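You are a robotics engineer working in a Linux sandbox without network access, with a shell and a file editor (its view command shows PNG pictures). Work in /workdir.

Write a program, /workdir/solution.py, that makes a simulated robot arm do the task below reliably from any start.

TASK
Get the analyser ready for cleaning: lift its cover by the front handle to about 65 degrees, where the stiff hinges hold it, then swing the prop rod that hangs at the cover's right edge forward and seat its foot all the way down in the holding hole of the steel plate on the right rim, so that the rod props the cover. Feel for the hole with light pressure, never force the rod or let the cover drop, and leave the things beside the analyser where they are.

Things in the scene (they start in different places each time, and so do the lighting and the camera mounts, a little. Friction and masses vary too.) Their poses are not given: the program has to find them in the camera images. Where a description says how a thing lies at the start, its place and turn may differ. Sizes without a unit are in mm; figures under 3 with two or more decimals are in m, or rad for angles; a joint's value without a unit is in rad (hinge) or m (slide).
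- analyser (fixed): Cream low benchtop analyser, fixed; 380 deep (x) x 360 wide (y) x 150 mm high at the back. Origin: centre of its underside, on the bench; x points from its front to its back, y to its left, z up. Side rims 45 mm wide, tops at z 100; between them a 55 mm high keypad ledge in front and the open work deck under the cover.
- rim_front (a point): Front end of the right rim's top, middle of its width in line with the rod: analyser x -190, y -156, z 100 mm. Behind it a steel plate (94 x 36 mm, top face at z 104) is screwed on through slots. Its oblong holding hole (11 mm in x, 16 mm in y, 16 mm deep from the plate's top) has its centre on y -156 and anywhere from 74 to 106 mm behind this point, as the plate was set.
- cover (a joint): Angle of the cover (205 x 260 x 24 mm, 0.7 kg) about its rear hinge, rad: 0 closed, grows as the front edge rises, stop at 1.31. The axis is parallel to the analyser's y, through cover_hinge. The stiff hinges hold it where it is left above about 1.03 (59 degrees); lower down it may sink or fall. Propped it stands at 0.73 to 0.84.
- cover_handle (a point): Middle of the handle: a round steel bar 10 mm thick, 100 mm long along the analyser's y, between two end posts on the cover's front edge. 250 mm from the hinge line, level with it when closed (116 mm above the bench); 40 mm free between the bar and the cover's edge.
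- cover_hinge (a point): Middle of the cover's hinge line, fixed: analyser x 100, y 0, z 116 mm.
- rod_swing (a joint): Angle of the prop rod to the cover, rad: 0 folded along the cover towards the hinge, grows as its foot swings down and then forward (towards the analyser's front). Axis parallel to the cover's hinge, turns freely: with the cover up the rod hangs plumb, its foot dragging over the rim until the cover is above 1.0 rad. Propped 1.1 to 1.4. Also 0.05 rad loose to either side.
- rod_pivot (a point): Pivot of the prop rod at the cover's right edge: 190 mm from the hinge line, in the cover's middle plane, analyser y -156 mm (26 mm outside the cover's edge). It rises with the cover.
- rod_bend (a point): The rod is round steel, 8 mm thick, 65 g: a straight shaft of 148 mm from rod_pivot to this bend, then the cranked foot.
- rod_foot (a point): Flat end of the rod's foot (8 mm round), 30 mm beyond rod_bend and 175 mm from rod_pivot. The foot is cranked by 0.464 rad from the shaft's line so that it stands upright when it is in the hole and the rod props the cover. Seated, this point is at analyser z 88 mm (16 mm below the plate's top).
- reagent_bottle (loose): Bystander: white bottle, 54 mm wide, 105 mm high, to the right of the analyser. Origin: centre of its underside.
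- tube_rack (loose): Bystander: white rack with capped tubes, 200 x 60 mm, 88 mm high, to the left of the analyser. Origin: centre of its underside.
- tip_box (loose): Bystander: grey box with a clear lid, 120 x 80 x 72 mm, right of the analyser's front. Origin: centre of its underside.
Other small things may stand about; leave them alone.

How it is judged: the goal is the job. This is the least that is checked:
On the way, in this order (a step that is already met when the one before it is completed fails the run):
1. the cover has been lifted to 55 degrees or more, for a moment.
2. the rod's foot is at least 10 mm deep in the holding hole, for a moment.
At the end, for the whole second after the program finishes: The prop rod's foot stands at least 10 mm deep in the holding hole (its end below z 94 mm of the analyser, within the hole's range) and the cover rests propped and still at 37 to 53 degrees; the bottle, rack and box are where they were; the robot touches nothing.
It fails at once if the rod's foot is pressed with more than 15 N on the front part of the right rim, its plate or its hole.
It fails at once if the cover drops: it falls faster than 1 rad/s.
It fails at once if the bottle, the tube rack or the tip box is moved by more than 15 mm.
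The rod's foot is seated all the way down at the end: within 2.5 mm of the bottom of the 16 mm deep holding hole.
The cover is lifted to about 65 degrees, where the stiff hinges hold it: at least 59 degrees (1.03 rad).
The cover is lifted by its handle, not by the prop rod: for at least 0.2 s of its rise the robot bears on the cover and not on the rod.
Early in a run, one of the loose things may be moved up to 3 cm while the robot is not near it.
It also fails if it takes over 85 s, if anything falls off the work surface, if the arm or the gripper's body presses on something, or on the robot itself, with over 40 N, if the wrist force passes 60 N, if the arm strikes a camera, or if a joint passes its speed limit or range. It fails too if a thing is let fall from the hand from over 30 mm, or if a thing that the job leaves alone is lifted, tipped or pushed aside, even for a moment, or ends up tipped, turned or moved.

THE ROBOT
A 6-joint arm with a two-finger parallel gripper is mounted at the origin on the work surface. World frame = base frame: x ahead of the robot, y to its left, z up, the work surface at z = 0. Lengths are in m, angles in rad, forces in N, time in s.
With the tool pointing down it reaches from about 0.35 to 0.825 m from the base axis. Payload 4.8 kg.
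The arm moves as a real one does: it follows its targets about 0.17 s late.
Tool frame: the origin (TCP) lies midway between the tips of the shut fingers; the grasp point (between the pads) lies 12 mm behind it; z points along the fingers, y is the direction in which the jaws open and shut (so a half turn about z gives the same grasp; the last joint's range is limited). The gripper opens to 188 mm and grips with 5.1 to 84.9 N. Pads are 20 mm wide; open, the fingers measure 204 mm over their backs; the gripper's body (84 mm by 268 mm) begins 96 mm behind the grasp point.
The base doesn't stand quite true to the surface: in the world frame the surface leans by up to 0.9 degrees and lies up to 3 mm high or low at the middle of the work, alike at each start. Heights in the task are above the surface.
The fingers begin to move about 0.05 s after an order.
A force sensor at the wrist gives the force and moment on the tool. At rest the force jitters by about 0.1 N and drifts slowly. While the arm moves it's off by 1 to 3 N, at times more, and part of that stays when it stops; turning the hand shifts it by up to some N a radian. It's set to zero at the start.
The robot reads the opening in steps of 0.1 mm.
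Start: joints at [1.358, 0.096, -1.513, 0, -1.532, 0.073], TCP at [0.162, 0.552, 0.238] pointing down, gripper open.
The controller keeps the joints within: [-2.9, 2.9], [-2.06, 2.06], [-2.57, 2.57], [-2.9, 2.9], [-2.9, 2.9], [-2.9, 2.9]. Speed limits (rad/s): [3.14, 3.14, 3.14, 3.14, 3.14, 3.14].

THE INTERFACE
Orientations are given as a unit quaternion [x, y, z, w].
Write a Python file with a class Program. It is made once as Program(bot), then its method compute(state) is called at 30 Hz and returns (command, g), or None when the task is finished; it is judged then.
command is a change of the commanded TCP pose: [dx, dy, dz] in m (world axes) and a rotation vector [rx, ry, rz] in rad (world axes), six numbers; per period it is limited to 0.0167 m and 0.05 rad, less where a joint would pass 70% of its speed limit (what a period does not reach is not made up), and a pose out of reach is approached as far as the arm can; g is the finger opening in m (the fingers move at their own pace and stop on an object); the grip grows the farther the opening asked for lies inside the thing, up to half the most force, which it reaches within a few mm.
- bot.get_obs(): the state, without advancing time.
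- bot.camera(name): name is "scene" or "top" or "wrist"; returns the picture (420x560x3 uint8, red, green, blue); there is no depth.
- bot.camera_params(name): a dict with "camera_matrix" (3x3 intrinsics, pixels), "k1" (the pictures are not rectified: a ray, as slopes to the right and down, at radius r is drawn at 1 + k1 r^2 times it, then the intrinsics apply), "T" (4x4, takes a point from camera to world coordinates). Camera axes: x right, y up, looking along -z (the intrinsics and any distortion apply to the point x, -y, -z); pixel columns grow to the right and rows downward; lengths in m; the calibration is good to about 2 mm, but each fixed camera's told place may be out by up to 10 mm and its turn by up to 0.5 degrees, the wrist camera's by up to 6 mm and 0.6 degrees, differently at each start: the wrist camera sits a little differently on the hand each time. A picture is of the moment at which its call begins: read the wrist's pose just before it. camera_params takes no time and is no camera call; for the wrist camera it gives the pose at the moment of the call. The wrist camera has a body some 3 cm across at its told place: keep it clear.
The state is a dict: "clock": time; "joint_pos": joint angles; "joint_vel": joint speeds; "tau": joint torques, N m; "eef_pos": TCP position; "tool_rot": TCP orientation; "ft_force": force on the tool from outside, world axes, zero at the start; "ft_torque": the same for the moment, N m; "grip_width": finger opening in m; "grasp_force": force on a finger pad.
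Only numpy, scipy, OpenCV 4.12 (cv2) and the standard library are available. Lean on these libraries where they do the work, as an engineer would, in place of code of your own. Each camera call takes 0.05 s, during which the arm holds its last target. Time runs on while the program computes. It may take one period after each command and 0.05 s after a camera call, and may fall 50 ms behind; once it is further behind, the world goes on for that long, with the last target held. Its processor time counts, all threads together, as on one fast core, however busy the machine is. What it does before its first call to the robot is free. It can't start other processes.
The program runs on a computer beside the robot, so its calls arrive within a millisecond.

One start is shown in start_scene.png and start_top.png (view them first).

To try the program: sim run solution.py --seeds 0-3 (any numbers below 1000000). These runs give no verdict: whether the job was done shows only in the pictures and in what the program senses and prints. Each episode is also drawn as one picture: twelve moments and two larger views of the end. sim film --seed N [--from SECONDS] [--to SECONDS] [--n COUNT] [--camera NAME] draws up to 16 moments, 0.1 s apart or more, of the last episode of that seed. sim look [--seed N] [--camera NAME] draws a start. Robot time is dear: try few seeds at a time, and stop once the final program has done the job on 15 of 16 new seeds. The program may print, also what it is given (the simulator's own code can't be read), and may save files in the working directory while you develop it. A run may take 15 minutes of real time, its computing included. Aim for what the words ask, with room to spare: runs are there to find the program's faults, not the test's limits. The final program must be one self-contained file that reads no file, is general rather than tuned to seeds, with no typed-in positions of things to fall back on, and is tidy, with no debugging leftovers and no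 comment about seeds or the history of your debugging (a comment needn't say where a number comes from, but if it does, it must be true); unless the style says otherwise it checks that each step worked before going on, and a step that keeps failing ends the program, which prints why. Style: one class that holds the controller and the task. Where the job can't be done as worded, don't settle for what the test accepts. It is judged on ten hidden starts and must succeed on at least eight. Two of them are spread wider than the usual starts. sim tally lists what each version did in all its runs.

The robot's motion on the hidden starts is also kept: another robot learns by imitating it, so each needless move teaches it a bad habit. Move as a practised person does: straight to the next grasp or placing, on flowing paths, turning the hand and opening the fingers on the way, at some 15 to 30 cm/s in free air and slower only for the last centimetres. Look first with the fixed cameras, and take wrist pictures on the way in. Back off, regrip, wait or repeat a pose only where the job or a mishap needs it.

View /workdir/start_scene.png

View /workdir/start_top.png

```bash
cd /workdir; ls -la; sim --help; sim run --help; sim look --help; sim film --help; nproc; python3 -V
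```

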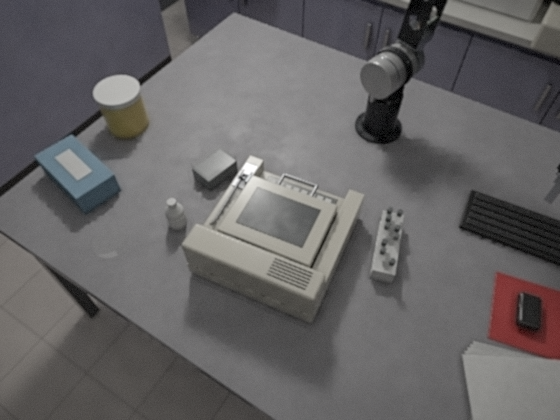

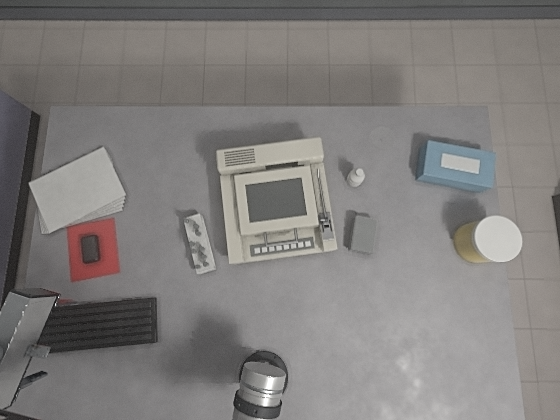

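```text
total 596
drwxr-xr-x  3 agent agent   4096 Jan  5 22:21 .
drwxr-xr-x 23 root  root    4096 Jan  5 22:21 ..
drwxr-xr-x  2 agent agent   4096 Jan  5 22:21 pics
-rw-r--r--  1 agent agent 309112 Jan  1  1970 start_scene.png
-rw-r--r--  1 agent agent 285445 Jan  1  1970 start_top.png
usage: sim [-h] {run,look,film,tally} ...

positional arguments:
  {run,look,film,tally}

options:
  -h, --help            show this help message and exit
usage: sim run [-h] [--seeds SEEDS] [--film] program

positional arguments:
  program

options:
  -h, --help     show this help message and exit
  --seeds SEEDS
  --film
usage: sim look [-h] [--seed SEED] [--camera CAMERA]

options:
  -h, --help       show this help message and exit
  --seed SEED
  --camera CAMERA
usage: sim film [-h] [--seed SEED] [--from START] [--to STOP] [--n N]
                [--camera CAMERA]

options:
  -h, --help       show this help message and exit
  --seed SEED
  --from START
  --to STOP
  --n N
  --camera CAMERA
4
Python 3.13.15
```

```bash
cd /workdir; mkdir -p d; cat > cap.py <<'E'
import numpy as np, pickle, time, os
class Program:
    def __init__(s,bot):
        s.bot=bot
        o=bot.get_obs()
        d={'obs':o}
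        for n in ('scene','top','wrist'):
            d[n]=(bot.camera(n),bot.camera_params(n))
            print(n,d[n][1])
        print(o)
        pickle.dump(d,open('/workdir/d/cap_%d.pkl'%time.time_ns(),'wb'))
    def compute(s,st): return None
E
time sim run cap.py --seeds 0-0; ls d pics; sim look --seed 1 --camera wrist; sim tally
```

```text
seed 0: ran (1.45 s)
  peaks (forces smoothed over 0.04 s; joint_speed as a share of its limit): {'wrist_N': 0.06, 'joint_speed': 0.0}
  printed:
    scene {'camera_matrix': array([[452.63342901,   0.        , 283.45849967],
           [  0.        , 452.63342901, 211.55358772],
           [  0.        ,   0.        ,   1.        ]]), 'k1': -0.00699762432061426, 'T': array([[-0.52606556, -0.69328653,  0.49255335,  1.13763951],
           [ 0.85028254, -0.44005572,  0.28873961,  0.31405417],
           [ 0.01657164,  0.57070548,  0.8209876 ,  1.11956053],
           [ 0.        ,  0.        ,  0.        ,  1.        ]])}
    top {'camera_matrix': array([[346.14794105,   0.        , 280.59382549],
           [  0.        , 346.14794105, 208.1489493 ],
           [  0.        ,   0.        ,   1.        ]]), 'k1': 0.009385338995541418, 'T': array([[-0.01014586,  0.98499171, -0.17230319,  0.34517741],
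           [-0.99993104, -0.01101292, -0.00407699, -0.0699633 ],
           [-0.00591336,  0.17224995,  0.98503553,  1.22349663],
           [ 0.        ,  0.        ,  0.        ,  1.        ]])}
    wrist {'camera_matrix': array([[340.90002973,   0.        , 278.22672548],
           [  0.        , 340.90002973, 209.48218166],
           [  0.        ,   0.        ,   1.        ]]), 'k1': -0.016638061682169143, 'T': array([[ 0.95903765,  0.27590306,  0.06422056,  0.1867544 ],
           [-0.28324278,  0.93755601,  0.20189666,  0.61597148],
           [-0.00450646, -0.21181651,  0.97729906,  0.4400677 ],
           [ 0.        ,  0.        ,  0.        ,  1.        ]])}
    {'clock': 0.0, 'joint_pos': array([ 1.35747892,  0.09645742, -1.51321004,  0.00463013, -1.52813485,
            0.07323915]), 'joint_vel': array([ 1.51618729e-03, -1.33149104e-03, -1.44543072e-03, -7.30692478e-04,
           -2.39546762e-03,  7.42335665e-05]), 'tau': array([ 9.64495465e-04, -3.49220889e+01,  2.57648030e+01, -1.23213435e+00,
           -8.03863741e-03,  7.17597327e-03]), 'eef_pos': array([0.16097878, 0.55336104, 0.23813006]), 'tool_rot': array([ 8.00880893e-01,  5.98816210e-01, -8.65821155e-05, -2.98910772e-03]), 'ft_force': array([0., 0., 0.]), 'ft_torque': array([-5.96104458e-05, -8.38738016e-04,  5.07361349e-04]), 'grasp_force': 0.0, 'grip_width': 0.188136}
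1 run
d:
cap_1799187694126502871.pkl

pics:
picture: /workdir/pics/look_1.png
version 1, cap.py: 1 runs, on seeds 0; peak wrist force 0 N, highest fall 0 mm, largest shift of a thing to be left alone 0 mm
The program as it stands hasn't run.

real	0m1.930s
user	0m0.024s
sys	0m0.000s
```

```bash
cd /workdir; sim run cap.py --seeds 1-11 | grep -A0 seed; i=0; for f in $(ls d/cap_1*); do mv $f d/s$i.pkl; i=$((i+1)); done; cat > v.py <<'E'
import pickle,cv2,numpy as np
D=[pickle.load(open(f'd/s{i}.pkl','rb')) for i in range(12)]
for n in('top','scene'):
    im=np.vstack([np.hstack([D[r*3+c][n][0] for c in range(3)]) for r in range(4)])
    cv2.imwrite(f'd/{n}.png',im[...,::-1])
for d in D: print(d['top'][1]['T'][:3,3],d['scene'][1]['T'][:3,3],d['top'][1]['camera_matrix'][0,0])
cv2.imwrite('d/z.png',np.hstack([cv2.resize(D[0]['top'][0][120:280,200:360],None,fx=6,fy=6,interpolation=cv2.INTER_CUBIC),cv2.resize(D[0]['scene'][0][140:332,180:372],None,fx=5,fy=5,interpolation=cv2.INTER_CUBIC)])[...,::-1])
E
python3 v.py
```

View /workdir/d/top.png

View /workdir/d/scene.png

View /workdir/d/z.png

View /workdir/pics/look_1.png

```text
seed 1: ran (1.45 s)
--
seed 2: ran (1.45 s)
--
seed 3: ran (1.45 s)
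--
seed 4: ran (1.45 s)
--
seed 5: ran (1.45 s)
--
seed 6: ran (1.45 s)
--
seed 7: ran (1.45 s)
--
seed 8: ran (1.45 s)
--
seed 9: ran (1.45 s)
--
seed 10: ran (1.45 s)
--
seed 11: ran (1.45 s)
[ 0.34517741 -0.0699633   1.22349663] [1.13763951 0.31405417 1.11956053] 346.1479410456448
[ 0.32272314 -0.05801262  1.24146696] [1.14216608 0.29411963 1.0772077 ] 346.1479410456448
[ 0.3245994  -0.07170796  1.24300704] [1.15333619 0.33286635 1.10613207] 346.1479410456448
[ 0.33765848 -0.04304254  1.25135664] [1.1556672  0.32356753 1.10143452] 346.1479410456448
[ 0.35022276 -0.05959181  1.25130227] [1.15619247 0.30901906 1.10289208] 346.1479410456448
[ 0.33475397 -0.04740537  1.23203418] [1.14588097 0.30449419 1.10369987] 346.1479410456448
[ 0.31851476 -0.06944348  1.22643416] [1.13082073 0.30048139 1.07790728] 346.1479410456448
[ 0.36015152 -0.07244275  1.23712201] [1.140244   0.31168339 1.1115157 ] 346.1479410456448
[ 0.35666461 -0.05275714  1.24073666] [1.17325023 0.31597326 1.07753865] 346.1479410456448
[ 0.33769795 -0.05783022  1.24813317] [1.14273946 0.32346886 1.09044935] 346.1479410456448
[ 0.32957956 -0.06763123  1.25358935] [1.13164805 0.33167611 1.10167408] 346.1479410456448
[ 0.36190936 -0.07150265  1.25246953] [1.14074414 0.32271168 1.10267094] 346.1479410456448
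```

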